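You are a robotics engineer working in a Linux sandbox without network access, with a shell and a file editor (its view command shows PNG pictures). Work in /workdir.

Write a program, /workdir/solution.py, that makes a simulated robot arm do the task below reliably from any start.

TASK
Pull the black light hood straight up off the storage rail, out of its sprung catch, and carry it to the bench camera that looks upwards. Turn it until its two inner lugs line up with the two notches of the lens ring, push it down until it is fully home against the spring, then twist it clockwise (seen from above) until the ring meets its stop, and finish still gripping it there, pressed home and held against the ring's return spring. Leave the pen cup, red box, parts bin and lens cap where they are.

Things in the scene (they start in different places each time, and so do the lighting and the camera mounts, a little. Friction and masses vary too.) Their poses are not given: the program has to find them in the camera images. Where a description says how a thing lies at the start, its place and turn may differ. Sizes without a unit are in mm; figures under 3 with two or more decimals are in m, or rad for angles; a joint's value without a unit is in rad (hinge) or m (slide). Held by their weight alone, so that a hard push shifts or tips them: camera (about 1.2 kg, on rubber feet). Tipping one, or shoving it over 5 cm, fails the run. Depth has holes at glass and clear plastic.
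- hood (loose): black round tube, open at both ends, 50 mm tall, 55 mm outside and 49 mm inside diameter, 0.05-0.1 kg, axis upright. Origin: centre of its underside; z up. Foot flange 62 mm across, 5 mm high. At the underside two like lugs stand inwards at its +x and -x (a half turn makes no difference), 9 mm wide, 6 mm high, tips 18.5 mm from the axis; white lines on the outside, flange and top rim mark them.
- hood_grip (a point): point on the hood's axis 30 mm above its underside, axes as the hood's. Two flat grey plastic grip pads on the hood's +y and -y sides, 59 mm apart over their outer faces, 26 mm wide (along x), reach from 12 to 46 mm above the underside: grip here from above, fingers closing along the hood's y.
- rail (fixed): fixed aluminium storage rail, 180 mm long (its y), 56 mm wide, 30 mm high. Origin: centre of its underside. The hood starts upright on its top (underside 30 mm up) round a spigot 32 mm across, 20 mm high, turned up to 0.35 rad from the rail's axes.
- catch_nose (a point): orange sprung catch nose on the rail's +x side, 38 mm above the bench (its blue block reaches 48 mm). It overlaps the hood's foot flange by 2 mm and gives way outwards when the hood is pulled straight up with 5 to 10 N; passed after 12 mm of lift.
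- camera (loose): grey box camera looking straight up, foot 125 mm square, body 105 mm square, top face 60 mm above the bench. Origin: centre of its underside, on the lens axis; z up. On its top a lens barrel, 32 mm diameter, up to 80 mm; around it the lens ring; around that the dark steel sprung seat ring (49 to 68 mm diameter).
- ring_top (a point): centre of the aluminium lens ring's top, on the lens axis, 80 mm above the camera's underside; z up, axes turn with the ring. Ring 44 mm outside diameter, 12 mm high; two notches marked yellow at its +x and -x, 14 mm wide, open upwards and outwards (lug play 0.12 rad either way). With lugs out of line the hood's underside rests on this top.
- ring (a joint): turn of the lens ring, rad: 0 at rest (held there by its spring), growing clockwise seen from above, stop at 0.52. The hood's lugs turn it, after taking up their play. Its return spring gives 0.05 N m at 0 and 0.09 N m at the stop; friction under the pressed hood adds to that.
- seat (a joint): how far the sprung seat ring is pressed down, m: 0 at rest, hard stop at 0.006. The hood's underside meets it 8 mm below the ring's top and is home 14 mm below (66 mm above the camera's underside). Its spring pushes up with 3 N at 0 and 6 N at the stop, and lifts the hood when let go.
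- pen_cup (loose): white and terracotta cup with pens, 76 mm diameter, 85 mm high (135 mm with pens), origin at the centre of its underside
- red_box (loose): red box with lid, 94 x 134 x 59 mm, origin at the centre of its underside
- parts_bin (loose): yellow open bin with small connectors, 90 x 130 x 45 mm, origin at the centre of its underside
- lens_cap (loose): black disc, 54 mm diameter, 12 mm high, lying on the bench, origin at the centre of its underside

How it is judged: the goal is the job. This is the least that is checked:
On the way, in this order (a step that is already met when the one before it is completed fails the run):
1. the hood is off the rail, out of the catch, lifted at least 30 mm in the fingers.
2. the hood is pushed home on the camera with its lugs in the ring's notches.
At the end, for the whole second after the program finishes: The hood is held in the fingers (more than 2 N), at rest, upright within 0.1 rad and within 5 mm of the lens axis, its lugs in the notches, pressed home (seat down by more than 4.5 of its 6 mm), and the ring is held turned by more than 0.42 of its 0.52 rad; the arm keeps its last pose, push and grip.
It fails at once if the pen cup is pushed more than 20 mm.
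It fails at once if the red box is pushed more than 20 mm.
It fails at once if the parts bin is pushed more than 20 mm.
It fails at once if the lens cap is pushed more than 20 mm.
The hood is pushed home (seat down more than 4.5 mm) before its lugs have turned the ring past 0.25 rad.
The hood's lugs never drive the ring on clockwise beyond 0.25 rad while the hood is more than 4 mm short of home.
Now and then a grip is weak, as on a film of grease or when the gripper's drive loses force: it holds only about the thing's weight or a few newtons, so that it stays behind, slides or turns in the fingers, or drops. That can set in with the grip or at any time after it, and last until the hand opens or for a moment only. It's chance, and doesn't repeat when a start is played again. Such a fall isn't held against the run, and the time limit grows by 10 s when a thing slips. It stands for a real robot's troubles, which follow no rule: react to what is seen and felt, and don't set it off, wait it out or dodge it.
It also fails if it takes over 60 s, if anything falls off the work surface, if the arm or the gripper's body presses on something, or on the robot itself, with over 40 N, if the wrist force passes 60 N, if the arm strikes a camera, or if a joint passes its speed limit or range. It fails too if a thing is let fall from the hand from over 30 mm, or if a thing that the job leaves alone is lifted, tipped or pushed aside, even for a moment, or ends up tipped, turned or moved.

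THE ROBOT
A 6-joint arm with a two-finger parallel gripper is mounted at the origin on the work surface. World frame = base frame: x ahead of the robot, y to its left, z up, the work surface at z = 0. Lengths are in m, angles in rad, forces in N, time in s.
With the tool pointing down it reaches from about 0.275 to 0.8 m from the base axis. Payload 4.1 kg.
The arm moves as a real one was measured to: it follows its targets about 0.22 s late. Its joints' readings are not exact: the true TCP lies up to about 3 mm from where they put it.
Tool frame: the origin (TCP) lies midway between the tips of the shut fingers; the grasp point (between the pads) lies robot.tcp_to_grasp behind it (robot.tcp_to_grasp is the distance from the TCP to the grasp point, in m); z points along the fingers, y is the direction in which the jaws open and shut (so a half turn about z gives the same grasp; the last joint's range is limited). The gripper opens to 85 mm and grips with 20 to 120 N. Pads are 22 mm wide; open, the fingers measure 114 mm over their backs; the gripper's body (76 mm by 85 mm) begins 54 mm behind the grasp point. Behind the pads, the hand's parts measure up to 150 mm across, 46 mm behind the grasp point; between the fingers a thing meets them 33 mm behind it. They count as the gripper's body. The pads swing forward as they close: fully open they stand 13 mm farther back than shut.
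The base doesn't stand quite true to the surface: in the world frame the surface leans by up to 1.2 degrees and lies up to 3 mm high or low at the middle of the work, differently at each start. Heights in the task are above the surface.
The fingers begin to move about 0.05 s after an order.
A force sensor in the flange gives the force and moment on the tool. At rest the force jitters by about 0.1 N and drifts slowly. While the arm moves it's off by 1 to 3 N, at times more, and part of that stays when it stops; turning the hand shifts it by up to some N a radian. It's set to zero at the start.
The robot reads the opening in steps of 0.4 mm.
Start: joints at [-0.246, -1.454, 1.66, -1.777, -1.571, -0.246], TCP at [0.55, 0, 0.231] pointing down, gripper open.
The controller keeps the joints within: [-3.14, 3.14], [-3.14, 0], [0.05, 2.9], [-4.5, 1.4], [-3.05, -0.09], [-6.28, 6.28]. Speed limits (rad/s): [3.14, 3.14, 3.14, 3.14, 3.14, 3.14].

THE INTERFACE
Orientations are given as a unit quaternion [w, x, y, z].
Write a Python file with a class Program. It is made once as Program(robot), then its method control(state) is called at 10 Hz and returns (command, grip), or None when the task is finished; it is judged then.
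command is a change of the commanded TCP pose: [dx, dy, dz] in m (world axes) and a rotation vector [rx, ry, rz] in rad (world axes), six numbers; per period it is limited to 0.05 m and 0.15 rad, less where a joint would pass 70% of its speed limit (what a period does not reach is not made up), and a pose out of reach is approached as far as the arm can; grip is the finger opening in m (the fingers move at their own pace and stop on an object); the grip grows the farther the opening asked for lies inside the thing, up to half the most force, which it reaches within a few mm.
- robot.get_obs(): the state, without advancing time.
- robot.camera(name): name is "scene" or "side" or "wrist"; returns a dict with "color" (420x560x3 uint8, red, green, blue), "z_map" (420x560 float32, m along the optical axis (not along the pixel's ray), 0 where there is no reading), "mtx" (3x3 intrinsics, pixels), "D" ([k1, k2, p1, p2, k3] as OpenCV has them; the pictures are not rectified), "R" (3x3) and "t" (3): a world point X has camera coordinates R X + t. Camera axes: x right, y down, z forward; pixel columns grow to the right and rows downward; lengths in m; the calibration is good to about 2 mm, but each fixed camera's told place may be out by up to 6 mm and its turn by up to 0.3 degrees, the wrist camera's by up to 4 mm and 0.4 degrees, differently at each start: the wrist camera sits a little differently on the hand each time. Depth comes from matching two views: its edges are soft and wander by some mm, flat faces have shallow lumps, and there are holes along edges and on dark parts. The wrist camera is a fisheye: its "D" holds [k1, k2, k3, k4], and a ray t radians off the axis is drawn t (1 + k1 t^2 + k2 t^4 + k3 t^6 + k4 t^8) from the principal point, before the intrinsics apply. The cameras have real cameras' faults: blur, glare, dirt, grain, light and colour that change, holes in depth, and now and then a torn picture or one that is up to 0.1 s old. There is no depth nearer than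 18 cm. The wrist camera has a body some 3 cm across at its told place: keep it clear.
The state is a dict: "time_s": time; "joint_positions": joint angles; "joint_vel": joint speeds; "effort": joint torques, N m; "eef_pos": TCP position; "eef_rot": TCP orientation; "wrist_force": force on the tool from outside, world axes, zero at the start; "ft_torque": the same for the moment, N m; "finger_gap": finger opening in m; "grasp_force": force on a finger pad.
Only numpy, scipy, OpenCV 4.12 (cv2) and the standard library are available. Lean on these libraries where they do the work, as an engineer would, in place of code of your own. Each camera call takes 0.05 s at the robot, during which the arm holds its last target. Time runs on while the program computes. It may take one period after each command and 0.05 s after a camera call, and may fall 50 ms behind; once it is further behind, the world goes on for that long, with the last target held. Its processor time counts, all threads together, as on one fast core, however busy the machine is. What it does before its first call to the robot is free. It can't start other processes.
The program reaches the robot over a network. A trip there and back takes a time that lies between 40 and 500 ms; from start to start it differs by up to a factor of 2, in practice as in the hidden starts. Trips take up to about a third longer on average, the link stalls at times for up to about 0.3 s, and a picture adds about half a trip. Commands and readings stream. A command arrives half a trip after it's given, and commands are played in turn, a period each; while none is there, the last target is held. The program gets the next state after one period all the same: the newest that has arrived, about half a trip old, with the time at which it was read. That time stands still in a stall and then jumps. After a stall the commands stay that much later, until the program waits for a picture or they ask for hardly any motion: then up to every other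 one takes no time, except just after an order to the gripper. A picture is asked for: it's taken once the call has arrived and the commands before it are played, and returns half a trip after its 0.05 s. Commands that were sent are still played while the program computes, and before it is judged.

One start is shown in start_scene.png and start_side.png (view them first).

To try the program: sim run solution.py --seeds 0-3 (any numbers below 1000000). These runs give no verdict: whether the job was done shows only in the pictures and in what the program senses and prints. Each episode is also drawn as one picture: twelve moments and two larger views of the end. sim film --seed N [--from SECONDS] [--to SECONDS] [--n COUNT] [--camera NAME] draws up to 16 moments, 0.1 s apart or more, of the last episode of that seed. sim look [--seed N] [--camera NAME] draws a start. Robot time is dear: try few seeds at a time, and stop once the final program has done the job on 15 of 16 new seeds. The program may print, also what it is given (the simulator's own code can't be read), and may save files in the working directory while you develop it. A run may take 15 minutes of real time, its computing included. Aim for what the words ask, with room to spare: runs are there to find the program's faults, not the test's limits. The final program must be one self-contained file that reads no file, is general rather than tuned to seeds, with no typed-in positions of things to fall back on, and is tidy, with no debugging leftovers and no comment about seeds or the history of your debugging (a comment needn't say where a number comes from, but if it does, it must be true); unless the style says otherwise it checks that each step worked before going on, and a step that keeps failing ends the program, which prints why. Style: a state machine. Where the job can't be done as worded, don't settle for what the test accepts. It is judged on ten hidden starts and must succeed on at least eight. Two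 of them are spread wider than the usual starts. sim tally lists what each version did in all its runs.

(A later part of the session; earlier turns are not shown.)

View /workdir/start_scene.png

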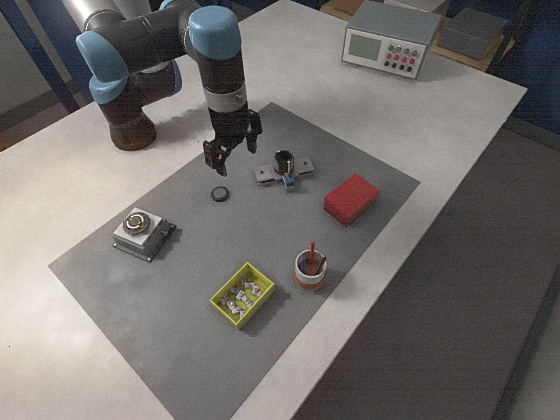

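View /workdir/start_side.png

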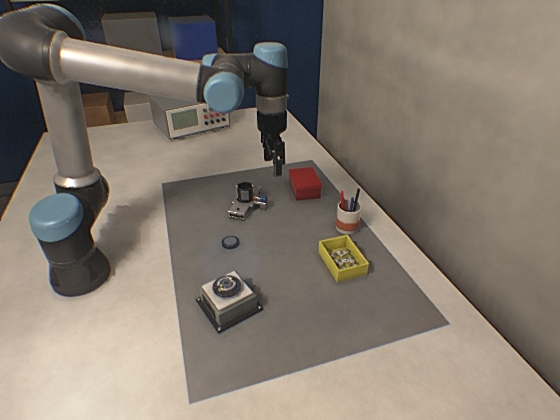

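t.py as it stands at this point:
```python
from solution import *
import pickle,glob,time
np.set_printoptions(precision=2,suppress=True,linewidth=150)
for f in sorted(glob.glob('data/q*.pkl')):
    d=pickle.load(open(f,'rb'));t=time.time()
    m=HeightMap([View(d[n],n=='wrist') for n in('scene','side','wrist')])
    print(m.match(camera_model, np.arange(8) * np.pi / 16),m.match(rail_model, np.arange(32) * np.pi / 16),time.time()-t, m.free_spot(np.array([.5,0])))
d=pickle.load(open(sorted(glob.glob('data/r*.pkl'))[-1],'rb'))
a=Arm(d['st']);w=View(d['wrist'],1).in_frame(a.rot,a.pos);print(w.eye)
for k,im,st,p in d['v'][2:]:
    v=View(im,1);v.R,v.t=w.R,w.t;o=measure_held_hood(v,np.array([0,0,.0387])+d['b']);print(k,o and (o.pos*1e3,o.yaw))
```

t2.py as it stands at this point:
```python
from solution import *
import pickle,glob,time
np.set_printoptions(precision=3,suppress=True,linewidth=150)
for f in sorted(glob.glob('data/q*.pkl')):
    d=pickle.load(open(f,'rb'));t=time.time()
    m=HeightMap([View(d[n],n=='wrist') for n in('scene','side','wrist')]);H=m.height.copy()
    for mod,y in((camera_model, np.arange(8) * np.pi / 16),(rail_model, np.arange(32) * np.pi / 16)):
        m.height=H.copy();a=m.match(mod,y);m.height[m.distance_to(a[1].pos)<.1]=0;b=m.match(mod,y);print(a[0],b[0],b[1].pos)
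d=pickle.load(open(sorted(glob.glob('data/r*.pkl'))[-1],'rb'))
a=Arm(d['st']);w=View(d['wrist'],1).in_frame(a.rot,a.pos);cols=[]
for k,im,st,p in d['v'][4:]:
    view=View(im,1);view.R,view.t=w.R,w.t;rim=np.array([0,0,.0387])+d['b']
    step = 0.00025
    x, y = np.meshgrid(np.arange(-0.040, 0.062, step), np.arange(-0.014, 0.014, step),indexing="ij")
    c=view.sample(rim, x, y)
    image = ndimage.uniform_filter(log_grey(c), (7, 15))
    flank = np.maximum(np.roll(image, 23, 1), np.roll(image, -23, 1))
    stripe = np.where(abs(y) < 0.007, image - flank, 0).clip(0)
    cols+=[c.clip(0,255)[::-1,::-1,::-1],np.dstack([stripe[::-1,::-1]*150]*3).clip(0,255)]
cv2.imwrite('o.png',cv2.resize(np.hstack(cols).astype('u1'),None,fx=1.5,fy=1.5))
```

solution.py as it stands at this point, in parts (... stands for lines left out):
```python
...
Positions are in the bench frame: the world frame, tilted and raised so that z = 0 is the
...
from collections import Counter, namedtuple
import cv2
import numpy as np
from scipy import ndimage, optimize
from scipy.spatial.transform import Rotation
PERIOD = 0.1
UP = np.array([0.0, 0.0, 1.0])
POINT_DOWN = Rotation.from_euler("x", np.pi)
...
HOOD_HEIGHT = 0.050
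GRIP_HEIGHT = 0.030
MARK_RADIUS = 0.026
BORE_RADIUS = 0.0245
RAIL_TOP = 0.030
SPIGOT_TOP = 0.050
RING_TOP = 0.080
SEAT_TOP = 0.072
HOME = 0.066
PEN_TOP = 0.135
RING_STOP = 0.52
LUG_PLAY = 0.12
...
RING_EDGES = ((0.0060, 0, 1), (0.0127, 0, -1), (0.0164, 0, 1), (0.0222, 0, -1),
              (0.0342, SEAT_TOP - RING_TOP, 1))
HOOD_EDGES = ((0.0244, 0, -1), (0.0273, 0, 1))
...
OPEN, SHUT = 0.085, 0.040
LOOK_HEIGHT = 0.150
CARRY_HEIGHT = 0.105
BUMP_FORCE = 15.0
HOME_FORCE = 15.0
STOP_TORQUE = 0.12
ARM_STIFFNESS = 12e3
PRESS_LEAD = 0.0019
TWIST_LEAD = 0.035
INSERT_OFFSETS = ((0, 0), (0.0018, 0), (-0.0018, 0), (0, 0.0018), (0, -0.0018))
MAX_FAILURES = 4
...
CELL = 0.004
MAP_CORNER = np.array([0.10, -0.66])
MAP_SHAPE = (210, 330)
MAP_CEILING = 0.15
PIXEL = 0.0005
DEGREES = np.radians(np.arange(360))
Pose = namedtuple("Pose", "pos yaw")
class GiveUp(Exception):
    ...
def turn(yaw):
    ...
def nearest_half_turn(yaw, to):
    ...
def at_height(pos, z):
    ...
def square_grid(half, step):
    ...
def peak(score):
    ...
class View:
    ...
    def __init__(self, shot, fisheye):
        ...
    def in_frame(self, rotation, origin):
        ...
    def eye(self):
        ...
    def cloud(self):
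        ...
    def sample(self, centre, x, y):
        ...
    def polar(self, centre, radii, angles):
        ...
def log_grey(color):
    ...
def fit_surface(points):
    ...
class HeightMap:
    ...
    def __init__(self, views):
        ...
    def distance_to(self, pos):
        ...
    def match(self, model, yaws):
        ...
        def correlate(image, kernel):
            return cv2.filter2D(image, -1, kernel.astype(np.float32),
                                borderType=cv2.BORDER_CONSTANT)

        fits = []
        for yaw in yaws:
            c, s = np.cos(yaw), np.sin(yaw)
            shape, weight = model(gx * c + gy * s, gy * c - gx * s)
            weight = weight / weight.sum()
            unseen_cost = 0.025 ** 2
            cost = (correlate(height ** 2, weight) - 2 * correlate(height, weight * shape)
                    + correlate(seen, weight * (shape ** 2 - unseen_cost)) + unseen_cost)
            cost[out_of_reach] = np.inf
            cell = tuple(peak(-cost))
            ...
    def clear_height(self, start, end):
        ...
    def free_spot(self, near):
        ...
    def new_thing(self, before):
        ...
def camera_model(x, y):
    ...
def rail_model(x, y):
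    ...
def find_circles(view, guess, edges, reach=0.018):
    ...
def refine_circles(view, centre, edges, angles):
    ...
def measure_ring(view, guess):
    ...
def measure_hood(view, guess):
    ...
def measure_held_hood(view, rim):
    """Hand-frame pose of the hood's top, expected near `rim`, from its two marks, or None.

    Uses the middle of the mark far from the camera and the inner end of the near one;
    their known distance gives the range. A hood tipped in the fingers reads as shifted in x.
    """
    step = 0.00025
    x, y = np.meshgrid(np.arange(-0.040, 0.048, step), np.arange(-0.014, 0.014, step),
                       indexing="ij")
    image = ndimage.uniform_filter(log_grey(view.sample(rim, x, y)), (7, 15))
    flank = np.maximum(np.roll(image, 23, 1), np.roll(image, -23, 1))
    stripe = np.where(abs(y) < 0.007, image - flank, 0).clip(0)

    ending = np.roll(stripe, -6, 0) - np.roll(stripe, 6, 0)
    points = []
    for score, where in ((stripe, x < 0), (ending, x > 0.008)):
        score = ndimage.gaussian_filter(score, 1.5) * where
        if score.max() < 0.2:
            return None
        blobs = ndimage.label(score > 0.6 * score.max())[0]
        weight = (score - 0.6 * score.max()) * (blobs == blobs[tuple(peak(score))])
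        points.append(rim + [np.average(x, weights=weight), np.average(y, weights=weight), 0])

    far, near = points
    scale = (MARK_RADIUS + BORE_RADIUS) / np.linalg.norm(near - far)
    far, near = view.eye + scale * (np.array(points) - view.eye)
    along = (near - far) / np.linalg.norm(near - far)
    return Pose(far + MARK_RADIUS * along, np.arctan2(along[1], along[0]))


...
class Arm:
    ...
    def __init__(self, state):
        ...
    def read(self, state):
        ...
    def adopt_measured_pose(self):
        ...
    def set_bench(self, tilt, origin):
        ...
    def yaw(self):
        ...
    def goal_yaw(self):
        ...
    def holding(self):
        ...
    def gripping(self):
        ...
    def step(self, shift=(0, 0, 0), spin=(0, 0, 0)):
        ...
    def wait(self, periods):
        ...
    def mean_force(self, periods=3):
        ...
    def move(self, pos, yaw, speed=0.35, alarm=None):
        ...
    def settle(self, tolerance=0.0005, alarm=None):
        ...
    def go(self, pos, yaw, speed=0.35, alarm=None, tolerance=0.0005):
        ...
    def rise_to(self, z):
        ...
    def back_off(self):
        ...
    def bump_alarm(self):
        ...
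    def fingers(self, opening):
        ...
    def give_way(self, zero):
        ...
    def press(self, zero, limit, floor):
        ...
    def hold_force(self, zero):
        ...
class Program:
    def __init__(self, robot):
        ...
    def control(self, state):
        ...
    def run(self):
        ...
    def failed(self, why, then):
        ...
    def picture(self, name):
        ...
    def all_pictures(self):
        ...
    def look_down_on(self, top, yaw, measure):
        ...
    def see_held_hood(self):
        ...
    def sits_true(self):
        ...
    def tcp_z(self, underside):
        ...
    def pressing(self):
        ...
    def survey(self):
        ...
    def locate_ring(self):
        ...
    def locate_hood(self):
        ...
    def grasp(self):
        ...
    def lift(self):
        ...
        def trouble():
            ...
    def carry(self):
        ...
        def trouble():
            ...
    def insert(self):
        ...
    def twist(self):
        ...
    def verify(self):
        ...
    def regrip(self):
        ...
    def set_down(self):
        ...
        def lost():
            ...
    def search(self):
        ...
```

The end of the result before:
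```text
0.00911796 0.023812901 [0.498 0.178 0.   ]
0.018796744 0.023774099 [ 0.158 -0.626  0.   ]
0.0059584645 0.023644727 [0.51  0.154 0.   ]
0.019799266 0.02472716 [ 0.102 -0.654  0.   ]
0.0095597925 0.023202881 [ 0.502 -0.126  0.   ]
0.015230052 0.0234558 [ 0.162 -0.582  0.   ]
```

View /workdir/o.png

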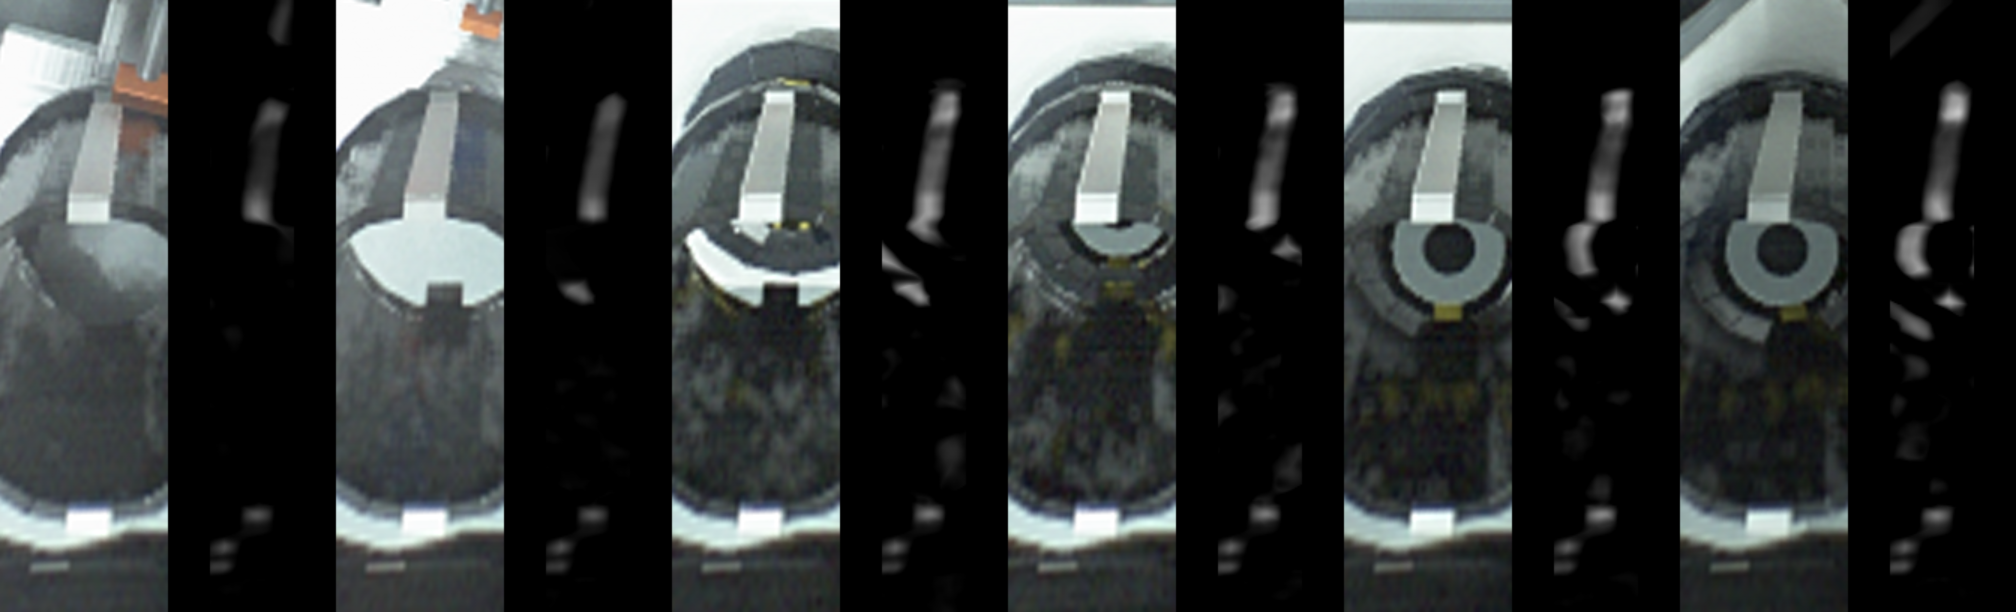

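```bash
cd /workdir; python3 - <<'E'
s=open('solution.py').read()
a=s.index("    image = ndimage.uniform_filter(log_grey(view.sample(rim");b=s.index("    far, near = points")
s=s[:a]+'''    image = ndimage.uniform_filter(log_grey(view.sample(rim, x, y)), (3, 5))
    left, right = (np.roll(image, side * 6, 1) - np.roll(image, side * 19, 1) for side in (-1, 1))
    stripe = np.where(abs(y) < 0.007, np.minimum(left, right), 0).clip(0)

    # The near mark is the end of the white line that runs up the hood's outside.
    line = ndimage.maximum_filter1d(stripe, 7, axis=1)
    line = np.roll(ndimage.uniform_filter1d(line.clip(0, 0.3) / 0.3, 49, axis=0), -26, 0)
    ending = (np.roll(stripe, -4, 0) - np.roll(stripe, 4, 0)) * line ** 2
    points = []
    for score, where in ((stripe, x < -0.010), (ending, x > 0.008)):
        score = ndimage.gaussian_filter(score, (2.5, 2)) * where
        if score.max() < 0.12:
            return None
        blobs = ndimage.label(score > 0.6 * score.max())[0]
        weight = (score - 0.6 * score.max()) * (blobs == blobs[tuple(peak(score))])
        points.append(rim + [np.average(x, weights=weight), np.average(y, weights=weight), 0])

'''+s[b:]
s=s.replace("np.arange(-0.040, 0.048, step)","np.arange(-0.040, 0.056, step)")
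a=s.index("            unseen_cost = 0.025");b=s.index("            cell = tuple(peak(-cost))")
s=s[:a]+'''            coverage = correlate(seen, weight)
            cost = (correlate(height ** 2, weight) - 2 * correlate(height, weight * shape)
                    + correlate(seen, weight * shape ** 2)) / coverage.clip(0.1)
            cost[out_of_reach | (coverage < 0.6)] = np.inf
'''+s[b:]
open('solution.py','w').write(s)
E
python3 t.py; python3 t2.py
```

```text
(np.float32(0.008851291), Pose(pos=array([ 0.53, -0.11,  0.  ]), yaw=np.float64(0.7853981633974483))) (np.float32(0.01761614), Pose(pos=array([0.5 , 0.18, 0.  ]), yaw=np.float64(5.890486225480862))) 0.7150733470916748 [0.57 0.05 0.  ]
(np.float32(0.005139663), Pose(pos=array([ 0.62, -0.07,  0.  ]), yaw=np.float64(0.39269908169872414))) (np.float32(0.018858414), Pose(pos=array([0.51, 0.15, 0.  ]), yaw=np.float64(5.6941366846315))) 0.7203407287597656 [ 0.45 -0.06  0.  ]
(np.float32(0.0052839867), Pose(pos=array([0.51, 0.26, 0.  ]), yaw=np.float64(0.0))) (np.float32(0.015094825), Pose(pos=array([ 0.5 , -0.13,  0.  ]), yaw=np.float64(0.5890486225480862))) 0.7265832424163818 [0.55 0.02 0.  ]
[ 0.08 -0.01  0.14]
hood None
open (array([-2.43, -1.09, 36.  ]), np.float64(-0.0025001685933239907))
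gripped (array([-2.36, -0.93, 35.7 ]), np.float64(-0.0016668659376596218))
lifted (array([-1.73, -0.94, 36.31]), np.float64(-0.00048595428993009526))
hover (array([-7.84,  0.16, 30.15]), np.float64(0.016175987860376825))
hover (array([-5.2 , -0.37, 32.76]), np.float64(0.005521048887898082))
home (array([-2.37, -0.86, 35.72]), np.float64(-0.0013374819252430178))
end (array([-1.92, -1.02, 36.3 ]), np.float64(-0.003355949451060218))
0.008851291 0.02362928 [0.498 0.178 0.   ]
0.01761614 0.026589021 [ 0.542 -0.09   0.   ]
0.005139663 0.023375083 [0.51  0.154 0.   ]
0.018858414 0.026267217 [ 0.618 -0.074  0.   ]
0.0052839867 0.023163956 [ 0.502 -0.126  0.   ]
0.015094825 0.026906611 [0.506 0.258 0.   ]
```

```bash
cd /workdir; python3 - <<'E'
s=open('solution.py').read()
s=s.replace('''    image = ndimage.uniform_filter(log_grey(view.sample(rim, x, y)), (3, 5))
''','''    image = ndimage.uniform_filter(view.sample(rim, x, y).mean(-1), (3, 5))
    image /= np.percentile(image[abs(y) < 0.004], 95) + 1
''').replace("line.clip(0, 0.3) / 0.3","line.clip(0, 0.1) / 0.1").replace("score.max() < 0.12","score.max() < 0.06")
open('solution.py','w').write(s)
E
python3 t.py | tail -8; cat solution.py devtail.py > dev.py; sim run dev.py --seeds 1-4
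```

```text
hood None
open (array([-2.18, -1.1 , 36.46]), np.float64(-0.0014428218799504599))
gripped (array([-2.23, -0.91, 35.98]), np.float64(-0.0003008203148227524))
lifted (array([-1.58, -0.93, 36.61]), np.float64(0.00010452057752204429))
hover (array([-4.04, -0.59, 34.13]), np.float64(0.0020369746663035917))
hover (array([-3.95, -0.6 , 34.23]), np.float64(0.0013566050111057909))
home (array([-2.19, -0.86, 36.15]), np.float64(-0.0015007539652928045))
end (array([-1.9 , -0.97, 36.52]), np.float64(-0.002170939352360154))
seed 1: stopped at 60.00 s: out of time (60.0 s, 0.77 s of it while the program computed)
  peaks (forces smoothed over 0.04 s; joint_speed as a share of its limit): {'wrist_N': 27.75, 'joint_speed': 0.41}
  printed:
        measure_ring (array([502.01, 259.55,  80.  ]), -0.136)
        measure_ring (array([497.07, 258.49,  80.  ]), -0.137)
        ring [500.11 256.37  80.  ] err [-0.78  3.62  0.  ]
        measure_hood (array([ 497.32, -122.15,   80.  ]), 0.431)
        measure_held_hood (array([-3.58,  4.76, 38.32]), -0.058)
        measure_held_hood None
        measure_held_hood None
    14.9 s: the hood shifted in the fingers; next: set_down
        measure_hood (array([ 384.22, -174.94,   50.  ]), 0.429)
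        held lift [ 0.41 -0.15  0.17] 0.005
        held carry [1.65 1.43 1.27] -0.071
        held carry [1.8  1.39 1.42] -0.071
    34.3 s: the hood shifted in the fingers; next: set_down
        measure_hood (array([364.49, 289.55,  50.  ]), 3.01)
        held lift [5.81 0.63 5.29] -0.071
        held lift [5.81 0.64 5.27] -0.072
    50.5 s: the hood shifted in the fingers; next: set_down
    survey@0.0 locate_ring@0.0 locate_hood@6.4 grasp@9.0 lift@12.2 set_down@14.9 locate_hood@22.5 grasp@24.4 lift@28.2 carry@30.1 set_down@34.3 locate_hood@42.1 grasp@44.1 lift@47.9 set_down@50.5 locate_hood@57.4 data/e223993894.pkl
        measure_hood (array([366.56, 289.56,  50.  ]), 3.01)
seed 2: ran (28.3 s, 0.75 s of it while the program computed)
  peaks (forces smoothed over 0.04 s; joint_speed as a share of its limit): {'wrist_N': 23.29, 'joint_speed': 0.49}
  printed:
        measure_ring (array([ 525.82, -109.03,   80.  ]), -0.711)
        measure_ring (array([ 524.83, -106.17,   80.  ]), -0.71)
        ring [ 526.86 -107.07   80.  ] err [-2.1  -0.72  0.  ]
        measure_hood (array([498.34, 179.19,  80.  ]), 2.609)
        measure_held_hood (array([-2.75,  0.06, 34.75]), -0.006)
        held lift [ 0.8  -0.09  0.73] -0.000
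        held carry [ 0.91 -0.17  0.9 ] -0.003
        held insert [ 1.12 -0.29  1.69] -0.002
        end insert z-home 2.8 xy [ 0.81 -0.37] F [-3.18  1.07 20.81] T 0.01 thr None turn -0.000
        end twist z-home 2.9 xy [ 0.03 -0.45] F [-3.13 -0.27 14.84] T 0.30 thr 0.29 turn 0.648
        held verify [ 0.51 -0.04  0.79] -0.003
        end verify z-home 2.0 xy [ 0.04 -0.43] F [-4.21 -1.48 14.43] T 0.58 thr 0.29 turn 0.675
    Done: the hood is held home with the ring at its stop.
    survey@0.0 locate_ring@0.0 locate_hood@5.7 grasp@7.7 lift@11.0 carry@12.8 insert@16.8 twist@22.9 verify@26.1 data/e223967441.pkl
seed 3: stopped at 80.00 s: out of time (80.0 s, 0.97 s of it while the program computed)
  peaks (forces smoothed over 0.04 s; joint_speed as a share of its limit): {'wrist_N': 26.21, 'joint_speed': 0.46}
  printed:
        measure_ring (array([501.31, 127.58,  80.  ]), -0.537)
        measure_ring (array([500.48, 129.23,  80.  ]), -0.536)
        ring [500.01 127.96  80.  ] err [1.21 0.61 0.  ]
        measure_hood (array([ 481.8 , -271.23,   80.  ]), 0.062)
        measure_held_hood (array([-2.66,  0.78, 34.32]), -0.001)
        held lift [ 1.26 -0.17  1.35] 0.001
        held carry [ 0.78 -0.17  1.52] -0.001
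        held insert [ 1.64 -0.28  2.55] -0.004
        end insert z-home 2.6 xy [0.82 0.01] F [-3.73  0.33 22.22] T -0.01 thr None turn -0.000
        end twist z-home 2.8 xy [ 0.38 -0.17] F [-2.1  -2.8  15.45] T 0.28 thr 0.26 turn 0.653
        held verify [ 2.67 -0.27  4.02] -0.010
        held verify [ 2.7  -0.27  4.06] -0.011
    28.4 s: the hood is not held at the stop; next: regrip
        end verify z-home 2.7 xy [ 0.35 -0.16] F [-2.73 -3.37 14.75] T 0.55 thr 0.26 turn 0.680
        held regrip [ 4.04 -0.38  3.93] 0.001
        held regrip [ 3.98 -0.39  3.88] 0.002
    32.2 s: the hood does not stand on the seat; next: search
        measure_hood (array([501.87, 127.29, 120.92]), 2.607)
        held lift [ 1.53 -0.11  2.39] -0.001
        held carry [ 1.77 -0.    2.74] -0.004
        held insert [ 2.53 -0.15  3.5 ] -0.007
        held insert [ 2.45 -0.16  3.33] -0.005
        end insert z-home 2.2 xy [0.88 0.02] F [-3.65  0.26 22.25] T -0.01 thr 0.26 turn -0.000
        end twist z-home 2.3 xy [ 0.3  -0.12] F [-3.56 -1.75 14.13] T 0.31 thr 0.28 turn 0.655
        held verify [ 3.78 -0.12  5.4 ] -0.020
        held verify [ 3.8  -0.12  5.46] -0.020
    52.8 s: the hood is not held at the stop; next: regrip
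        end verify z-home 2.3 xy [ 0.27 -0.09] F [-3.16 -1.56 15.04] T 0.58 thr 0.28 turn 0.682
        held regrip [ 2.14 -0.23  2.99] -0.000
    survey@0.0 locate_ring@0.0 locate_hood@5.9 grasp@8.4 lift@11.7 carry@13.6 insert@18.3 twist@24.0 verify@27.2 regrip@28.4 search@32.2 locate_hood@34.1 grasp@35.9 lift@39.1 carry@40.2 insert@42.4 twist@48.5 verify@51.7 regrip@52.8 insert@55.9 data/e224008131.pkl
    60.8 s: the hood slid in the fingers when pushed; next: regrip
        end insert z-home -6.1 xy [-0.1  -0.02] F [-1.21 -0.13  5.15] T -0.00 thr 0.28 turn -0.000
    survey@0.0 locate_ring@0.0 locate_hood@5.9 grasp@8.4 lift@11.7 carry@13.6 insert@18.3 twist@24.0 verify@27.2 regrip@28.4 search@32.2 locate_hood@34.1 grasp@35.9 lift@39.1 carry@40.2 insert@42.4 twist@48.5 verify@51.7 regrip@52.8 insert@55.9 regrip@60.8 data/e224008131.pkl
    survey@0.0 locate_ring@0.0 locate_hood@5.9 grasp@8.4 lift@11.7 carry@13.6 insert@18.3 twist@24.0 verify@27.2 regrip@28.4 search@32.2 locate_hood@34.1 grasp@35.9 lift@39.1 carry@40.2 insert@42.4 twist@48.5 verify@51.7 regrip@52.8 insert@55.9 regrip@60.8 data/e224008131.pkl
        held regrip [ 2.33 -0.32  3.02] 0.002
    survey@0.0 locate_ring@0.0 locate_hood@5.9 grasp@8.4 lift@11.7 carry@13.6 insert@18.3 twist@24.0 verify@27.2 regrip@28.4 search@32.2 locate_hood@34.1 grasp@35.9 lift@39.1 carry@40.2 insert@42.4 twist@48.5 verify@51.7 regrip@52.8 insert@55.9 regrip@60.8 insert@63.7 data/e224008131.pkl
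    survey@0.0 locate_ring@0.0 locate_hood@5.9 grasp@8.4 lift@11.7 carry@13.6 insert@18.3 twist@24.0 verify@27.2 regrip@28.4 search@32.2 locate_hood@34.1 grasp@35.9 lift@39.1 carry@40.2 insert@42.4 twist@48.5 verify@51.7 regrip@52.8 insert@55.9 regrip@60.8 insert@63.7 data/e224008131.pkl
    68.7 s: the hood slid in the fingers when pushed; next: regrip
        end insert z-home -6.1 xy [-0.1  -0.03] F [0.17 0.53 4.23] T -0.00 thr 0.28 turn -0.000
    survey@0.0 locate_ring@0.0 locate_hood@5.9 grasp@8.4 lift@11.7 carry@13.6 insert@18.3 twist@24.0 verify@27.2 regrip@28.4 search@32.2 locate_hood@34.1 grasp@35.9 lift@39.1 carry@40.2 insert@42.4 twist@48.5 verify@51.7 regrip@52.8 insert@55.9 regrip@60.8 insert@63.7 regrip@68.7 data/e224008131.pkl
        held regrip [5.63 2.02 8.83] -0.122
        held regrip [5.63 2.02 8.84] -0.122
    72.5 s: the hood does not stand on the seat; next: search
    survey@0.0 locate_ring@0.0 locate_hood@5.9 grasp@8.4 lift@11.7 carry@13.6 insert@18.3 twist@24.0 verify@27.2 regrip@28.4 search@32.2 locate_hood@34.1 grasp@35.9 lift@39.1 carry@40.2 insert@42.4 twist@48.5 verify@51.7 regrip@52.8 insert@55.9 regrip@60.8 insert@63.7 regrip@68.7 search@72.5 data/e224008131.pkl
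    survey@0.0 locate_ring@0.0 locate_hood@5.9 grasp@8.4 lift@11.7 carry@13.6 insert@18.3 twist@24.0 verify@27.2 regrip@28.4 search@32.2 locate_hood@34.1 grasp@35.9 lift@39.1 carry@40.2 insert@42.4 twist@48.5 verify@51.7 regrip@52.8 insert@55.9 regrip@60.8 insert@63.7 regrip@68.7 search@72.5 locate_hood@74.4 data/e224008131.pkl
        measure_hood (array([501.  , 128.07, 121.29]), 2.607)
    survey@0.0 locate_ring@0.0 locate_hood@5.9 grasp@8.4 lift@11.7 carry@13.6 insert@18.3 twist@24.0 verify@27.2 regrip@28.4 search@32.2 locate_hood@34.1 grasp@35.9 lift@39.1 carry@40.2 insert@42.4 twist@48.5 verify@51.7 regrip@52.8 insert@55.9 regrip@60.8 insert@63.7 regrip@68.7 search@72.5 locate_hood@74.4 grasp@76.1 data/e224008131.pkl
    survey@0.0 locate_ring@0.0 locate_hood@5.9 grasp@8.4 lift@11.7 carry@13.6 insert@18.3 twist@24.0 verify@27.2 regrip@28.4 search@32.2 locate_hood@34.1 grasp@35.9 lift@39.1 carry@40.2 insert@42.4 twist@48.5 verify@51.7 regrip@52.8 insert@55.9 regrip@60.8 insert@63.7 regrip@68.7 search@72.5 locate_hood@74.4 grasp@76.1 lift@79.3 data/e224008131.pkl
seed 4: ran (8.22 s, 3.49 s of it while the program computed)
  peaks (forces smoothed over 0.04 s; joint_speed as a share of its limit): {'wrist_N': 0.02, 'joint_speed': 0.0}
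  printed:
    0.1 s: the camera or the rail was not found; next: survey
    1.4 s: the camera or the rail was not found; next: survey
    2.8 s: the camera or the rail was not found; next: survey
    4.0 s: the camera or the rail was not found; next: survey
    Giving up in survey: the camera or the rail was not found, 5 times.
    survey@0.0 survey@0.1 survey@1.4 survey@2.8 survey@4.0 data/e223957189.pkl
seed 1 drawn, picture: /workdir/pics/film_10_1.png
seed 2 drawn, picture: /workdir/pics/film_10_2.png
seed 3 drawn, picture: /workdir/pics/film_10_3.png
seed 4 drawn, picture: /workdir/pics/film_10_4.png
4 run
```

```bash
cd /workdir; cat > v5.py <<'E'
from solution import *
import pickle,glob,sys
def views(f,name):
    for n,col,R,t,K,D,g,cur in pickle.load(open(f,'rb'))['calls']:
        if n==name: yield View(dict(color=col,z_map=None,mtx=K,D=D,R=R,t=t),1),g,cur
if __name__=='__main__':
  rows=[]
  for f in sys.argv[1:]:
    x, y = np.meshgrid(np.arange(-0.045, 0.07, .0003), np.arange(-0.027, 0.027, .0003),indexing="ij")
    r=[v.sample(g,x,y).clip(0,255)[::-1,::-1,::-1].astype('u1').copy() for v,g,c in views(f,'measure_held_hood')]
    for im,(v,g,c) in zip(r,views(f,'measure_held_hood')):cv2.putText(im,c,(2,12),0,.5,(0,255,0))
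    r+=[r[0]*0]*(-len(r)%10)
    rows+=[np.hstack(r[i:i+10]) for i in range(0,len(r),10)]
  cv2.imwrite('o.png',np.vstack(rows))
E
python3 v5.py data/e223993894.pkl data/e223967441.pkl data/e224008131.pkl
cat > t2.py <<'E'
from solution import *
import pickle
d=pickle.load(open('data/e223957189.pkl','rb'));sh=d['shots'][:3]
m=HeightMap([View(s[3],s[1]=='wrist') for s in sh]);print(m.planes)
print(m.match(camera_model, np.arange(8) * np.pi / 16),m.match(rail_model, np.arange(32) * np.pi / 16))
im=cv2.applyColorMap(np.clip(np.nan_to_num(m.height+.01)/.1*255,0,255).astype('u1'),cv2.COLORMAP_TURBO);im2=im.copy();im2[m.red]=255
cv2.imwrite('o2.png',np.vstack([np.hstack([s[3]['color'][...,::-1] for s in sh]),cv2.resize(np.hstack([im,im2])[::-1,::-1],(1680,535),interpolation=0)]))
E
python3 t2.py
cat > lg.py <<'E'
import pickle,sys,numpy as np
np.set_printoptions(precision=1,suppress=True,linewidth=170)
for c,t,p,g,y,gy,F,T,gf,gap in pickle.load(open(sys.argv[1],'rb'))['log']:
    if float(sys.argv[2])<=t<=float(sys.argv[3]):print(c,'%.2f'%t,p*1e3,'gz %.1f'%(g[2]*1e3),'%.3f %.3f'%(y,gy),F,'T%.2f g%.0f %.1f'%(T,gf,gap*1e3))
E
python3 lg.py data/e224008131.pkl 52.8 69 | awk 'NR%2'
```

View /workdir/o.png

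View /workdir/o2.png

```text
[array([-0.01343587, -0.00220509,  0.01475813]), array([-0.01339811,  0.00024221,  0.01056426]), array([-0.01647328,  0.00150606,  0.01244471])]
(np.float32(0.022517877), Pose(pos=array([ 0.498, -0.286,  0.   ]), yaw=np.float64(0.9817477042468103))) (np.float32(0.021493219), Pose(pos=array([0.642, 0.23 , 0.   ]), yaw=np.float64(5.6941366846315)))
regrip 52.84 [500.3 127.9  76.3] gz 75.4 -1.218 -1.196 [-2.6 -3.3 13.6] T0.58 g70 58.2
regrip 53.03 [500.3 127.9  76.3] gz 75.4 -1.218 -1.042 [-2.8 -3.1 13.4] T0.59 g70 58.2
regrip 53.23 [500.3 127.9  76.3] gz 75.4 -1.198 -0.821 [-2.3 -2.8 14. ] T0.16 g70 58.2
regrip 53.43 [500.3 127.8  76.3] gz 75.4 -1.088 -0.623 [-1.9 -3.2 13.5] T-0.00 g70 58.2
regrip 53.62 [500.3 127.8  76.3] gz 75.4 -0.909 -0.537 [-2.3 -3.5 14.1] T-0.04 g70 58.2
regrip 53.82 [500.3 127.8  76.3] gz 75.4 -0.722 -0.537 [-1.8 -3.2 13.1] T-0.05 g70 58.2
regrip 54.04 [500.5 127.9  76.3] gz 75.4 -0.579 -0.537 [-0.2 -1.5 11.5] T-0.08 g70 58.2
regrip 54.23 [499.8 127.9  75.7] gz 75.4 -0.546 -0.537 [ 0.6 -1.6 -0.4] T-0.01 g0 67.5
regrip 54.44 [499.7 127.9  75.4] gz 81.3 -0.538 -0.537 [ 0.8 -1.5  0.2] T-0.00 g0 85.0
regrip 54.64 [499.7 127.9  75.7] gz 83.3 -0.537 -0.537 [ 0.6 -1.3  0.1] T-0.00 g0 85.0
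regrip 54.84 [499.7 127.9  79.2] gz 83.3 -0.537 -0.537 [ 0.3 -1.9 -0.4] T-0.01 g0 85.0
regrip 55.04 [499.8 127.9  82.4] gz 83.3 -0.537 -0.537 [ 0.2 -1.4 -1.2] T0.00 g0 85.0
regrip 55.24 [499.8 127.9  83.2] gz 83.3 -0.537 -0.537 [ 0.7 -1.  -1.3] T-0.01 g0 85.0
regrip 55.43 [499.7 127.9  83.3] gz 83.3 -0.537 -0.537 [ 0.5 -1.3 -1.1] T-0.00 g0 85.0
regrip 55.63 [499.7 127.9  83.3] gz 83.3 -0.537 -0.537 [ 0.3 -1.4 -1.2] T-0.01 g0 85.0
regrip 55.84 [499.7 127.9  83.3] gz 83.3 -0.537 -0.537 [0.8 0.2 0.2] T-0.01 g1 59.7
insert 56.32 [499.8 127.9  83.3] gz 81.9 -0.537 -0.537 [ 0.6 -1.2 -0.7] T-0.00 g17 58.6
insert 56.52 [499.8 127.9  83.3] gz 81.4 -0.537 -0.537 [ 0.3 -1.3  0.6] T-0.00 g17 58.6
insert 56.72 [499.8 127.9  82.4] gz 80.5 -0.537 -0.537 [ 0.9 -1.1  0.6] T-0.00 g17 58.6
insert 56.92 [499.8 127.9  81.6] gz 79.7 -0.537 -0.537 [ 0.7 -1.6  1.1] T0.00 g17 59.0
insert 57.12 [499.9 127.9  80.9] gz 79.0 -0.537 -0.537 [ 1.1 -1.6  1.3] T-0.00 g17 59.0
insert 57.32 [499.9 127.9  80.1] gz 78.2 -0.537 -0.537 [ 0.7 -0.7  1.2] T-0.01 g17 59.0
insert 57.52 [499.8 127.9  79.4] gz 77.5 -0.537 -0.537 [ 0.8 -1.4  1.3] T-0.01 g17 59.0
insert 57.72 [499.9 127.9  78.6] gz 76.7 -0.537 -0.537 [ 1.3 -1.3  1. ] T-0.00 g17 59.0
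insert 57.92 [499.9 127.9  77.9] gz 76.0 -0.537 -0.537 [ 1.3 -1.6  1.5] T-0.01 g17 59.0
insert 58.12 [499.9 127.9  77.1] gz 75.2 -0.537 -0.537 [ 0.9 -1.9  1.7] T-0.00 g17 59.0
insert 58.32 [499.8 127.9  76.4] gz 74.5 -0.537 -0.537 [ 0.8 -1.1  1.9] T-0.00 g17 59.0
insert 58.52 [499.8 127.9  75.6] gz 73.7 -0.537 -0.537 [ 0.9 -0.9  1.2] T-0.01 g17 59.0
insert 58.70 [499.8 127.9  74.9] gz 73.0 -0.537 -0.537 [-0.1 -1.1  1.1] T-0.01 g17 59.0
insert 58.92 [499.8 127.9  74.2] gz 72.3 -0.537 -0.537 [ 0.  -0.7  1.2] T-0.02 g17 59.0
insert 59.09 [499.9 127.9  73.8] gz 71.9 -0.537 -0.537 [ 0.6 -0.8  1.3] T0.00 g17 59.0
insert 59.32 [499.9 127.9  72.9] gz 71.0 -0.537 -0.537 [ 0.4 -1.   0.7] T-0.02 g17 59.0
insert 59.51 [499.9 127.9  72.4] gz 70.5 -0.537 -0.537 [ 0.6 -1.4  1.3] T-0.02 g17 59.0
insert 59.72 [499.9 127.9  71.7] gz 69.8 -0.537 -0.537 [ 0.5 -0.4  2.6] T-0.00 g17 59.0
insert 59.92 [499.9 127.9  71. ] gz 69.1 -0.537 -0.537 [ 0.  -0.9  2.5] T-0.01 g17 59.0
insert 60.12 [499.9 127.9  70.4] gz 68.5 -0.537 -0.537 [ 0.2 -1.1  2.7] T-0.00 g17 59.0
insert 60.32 [499.9 127.9  69.8] gz 67.9 -0.537 -0.537 [ 0.1 -0.6  2.3] T-0.01 g17 59.0
insert 60.52 [499.9 127.9  69.1] gz 67.2 -0.537 -0.537 [-0.3 -0.9  2.9] T-0.01 g17 59.0
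insert 60.72 [499.9 127.9  68.5] gz 66.6 -0.537 -0.537 [-0.3 -1.1  3.2] T-0.01 g17 59.0
regrip 60.91 [499.9 127.9  67.9] gz 66.6 -0.537 -0.537 [-0.2 -1.   4.7] T-0.00 g17 59.0
regrip 61.12 [499.9 127.9  67.3] gz 66.6 -0.537 -0.537 [-0.6 -1.   4.5] T-0.01 g17 59.0
regrip 61.30 [499.9 127.9  67. ] gz 66.6 -0.537 -0.537 [-0.5 -1.2  4.7] T-0.01 g17 59.0
regrip 61.52 [500.  127.9  66.9] gz 66.6 -0.537 -0.537 [ 0.6 -1.2  0.8] T-0.01 g0 63.4
regrip 61.72 [499.7 127.9  66.6] gz 67.9 -0.537 -0.537 [ 0.8 -1.3  0.5] T-0.00 g0 85.0
regrip 61.92 [499.7 127.9  66.6] gz 75.0 -0.537 -0.537 [ 0.7 -0.9  0.3] T-0.00 g0 85.0
regrip 62.12 [499.7 127.9  67.1] gz 82.1 -0.537 -0.537 [ 0.5 -1.6 -0.2] T-0.01 g0 85.0
regrip 62.31 [499.7 127.9  70.8] gz 83.3 -0.537 -0.537 [ 0.5 -1.7 -1.2] T-0.01 g0 85.0
regrip 62.50 [499.8 127.9  77.3] gz 83.3 -0.537 -0.537 [-0.2 -0.7 -0.3] T-0.00 g0 85.0
regrip 62.72 [499.8 127.9  82.1] gz 83.3 -0.537 -0.537 [ 0.3 -1.2 -1. ] T-0.02 g0 85.0
regrip 62.91 [499.7 127.9  83. ] gz 83.3 -0.537 -0.537 [ 0.7 -0.9 -0.9] T0.00 g0 85.0
regrip 63.10 [499.7 127.9  83.2] gz 83.3 -0.537 -0.537 [-0.3 -1.  -0.7] T-0.01 g0 85.0
regrip 63.32 [499.7 127.9  83.3] gz 83.3 -0.537 -0.537 [-0.  -1.  -0.9] T0.01 g0 85.0
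regrip 63.51 [499.8 127.9  83.3] gz 83.3 -0.537 -0.537 [-0.1 -0.6 -0.8] T-0.01 g0 81.6
insert 63.72 [499.8 127.9  83.4] gz 82.6 -0.537 -0.537 [-0.6 -0.8  1. ] T0.00 g69 58.2
insert 64.24 [499.8 127.9  83.4] gz 81.5 -0.537 -0.537 [-0.7 -1.1  0.8] T-0.01 g69 58.2
insert 64.43 [499.8 127.9  83. ] gz 81.1 -0.537 -0.537 [ 0.1 -1.5  1.2] T-0.01 g23 58.6
insert 64.64 [499.8 127.9  82. ] gz 80.1 -0.537 -0.537 [ 0.3 -1.4  1.2] T-0.01 g19 58.6
insert 64.84 [499.8 127.9  81.4] gz 79.5 -0.537 -0.537 [-0.4 -1.5  1.7] T-0.01 g19 58.6
insert 65.03 [499.8 127.9  80.6] gz 78.7 -0.537 -0.537 [-0.4 -1.1  1.5] T-0.01 g19 58.6
insert 65.23 [499.8 127.9  79.9] gz 78.0 -0.537 -0.537 [-0.3 -1.6  1.4] T-0.01 g19 58.6
insert 65.43 [499.9 127.9  79.1] gz 77.2 -0.537 -0.537 [-0.2 -1.6  0.8] T-0.02 g19 58.6
insert 65.64 [499.9 127.9  78.4] gz 76.5 -0.537 -0.537 [ 0.2 -1.1  1.8] T-0.02 g19 59.0
insert 65.83 [499.9 127.9  77.7] gz 75.8 -0.537 -0.537 [ 1.  -1.   1.8] T-0.00 g19 59.0
insert 66.04 [499.9 127.9  77. ] gz 75.1 -0.537 -0.537 [ 1.  -1.1  1.8] T-0.01 g19 59.0
insert 66.23 [499.9 127.9  76.3] gz 74.4 -0.537 -0.537 [ 0.  -1.2  1.1] T-0.01 g19 59.0
insert 66.44 [499.9 127.9  75.5] gz 73.6 -0.537 -0.537 [ 0.9 -0.3  1.2] T0.00 g19 59.0
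insert 66.64 [499.9 127.9  74.8] gz 72.9 -0.537 -0.537 [ 0.3 -1.   1.8] T-0.02 g19 59.0
insert 66.84 [499.9 127.9  74.1] gz 72.2 -0.537 -0.537 [ 0.2 -0.7  1.7] T-0.01 g19 59.0
insert 67.04 [499.9 127.9  73.4] gz 71.5 -0.537 -0.537 [ 0.3 -1.1  1.5] T-0.01 g19 59.0
insert 67.22 [499.9 127.9  72.7] gz 70.8 -0.537 -0.537 [ 0.7 -0.6  1.6] T-0.01 g19 59.0
insert 67.44 [499.9 127.9  71.9] gz 70.0 -0.537 -0.537 [ 0.4 -1.3  1.5] T-0.01 g19 59.0
insert 67.46 [499.9 127.9  71.9] gz 70.0 -0.537 -0.537 [ 0.6 -1.5  1.5] T-0.00 g19 59.0
insert 67.83 [499.9 127.9  70.8] gz 68.9 -0.537 -0.537 [-0.3 -0.9  2.4] T-0.00 g19 59.0
insert 68.04 [499.9 127.9  70.4] gz 68.5 -0.537 -0.537 [-0.3 -0.7  2.6] T-0.01 g19 59.0
insert 68.23 [499.9 127.9  69.7] gz 67.8 -0.537 -0.537 [-0.2 -0.2  3.4] T0.00 g19 59.0
insert 68.43 [499.9 127.9  69.1] gz 67.2 -0.537 -0.537 [-0.2 -0.9  3.5] T-0.00 g19 59.0
insert 68.64 [499.9 127.9  68.5] gz 66.6 -0.537 -0.537 [-0.6 -0.7  3.6] T-0.01 g19 59.0
regrip 68.84 [499.9 127.9  67.9] gz 66.6 -0.537 -0.537 [ 0.2 -0.8  3.8] T-0.00 g19 59.0
```

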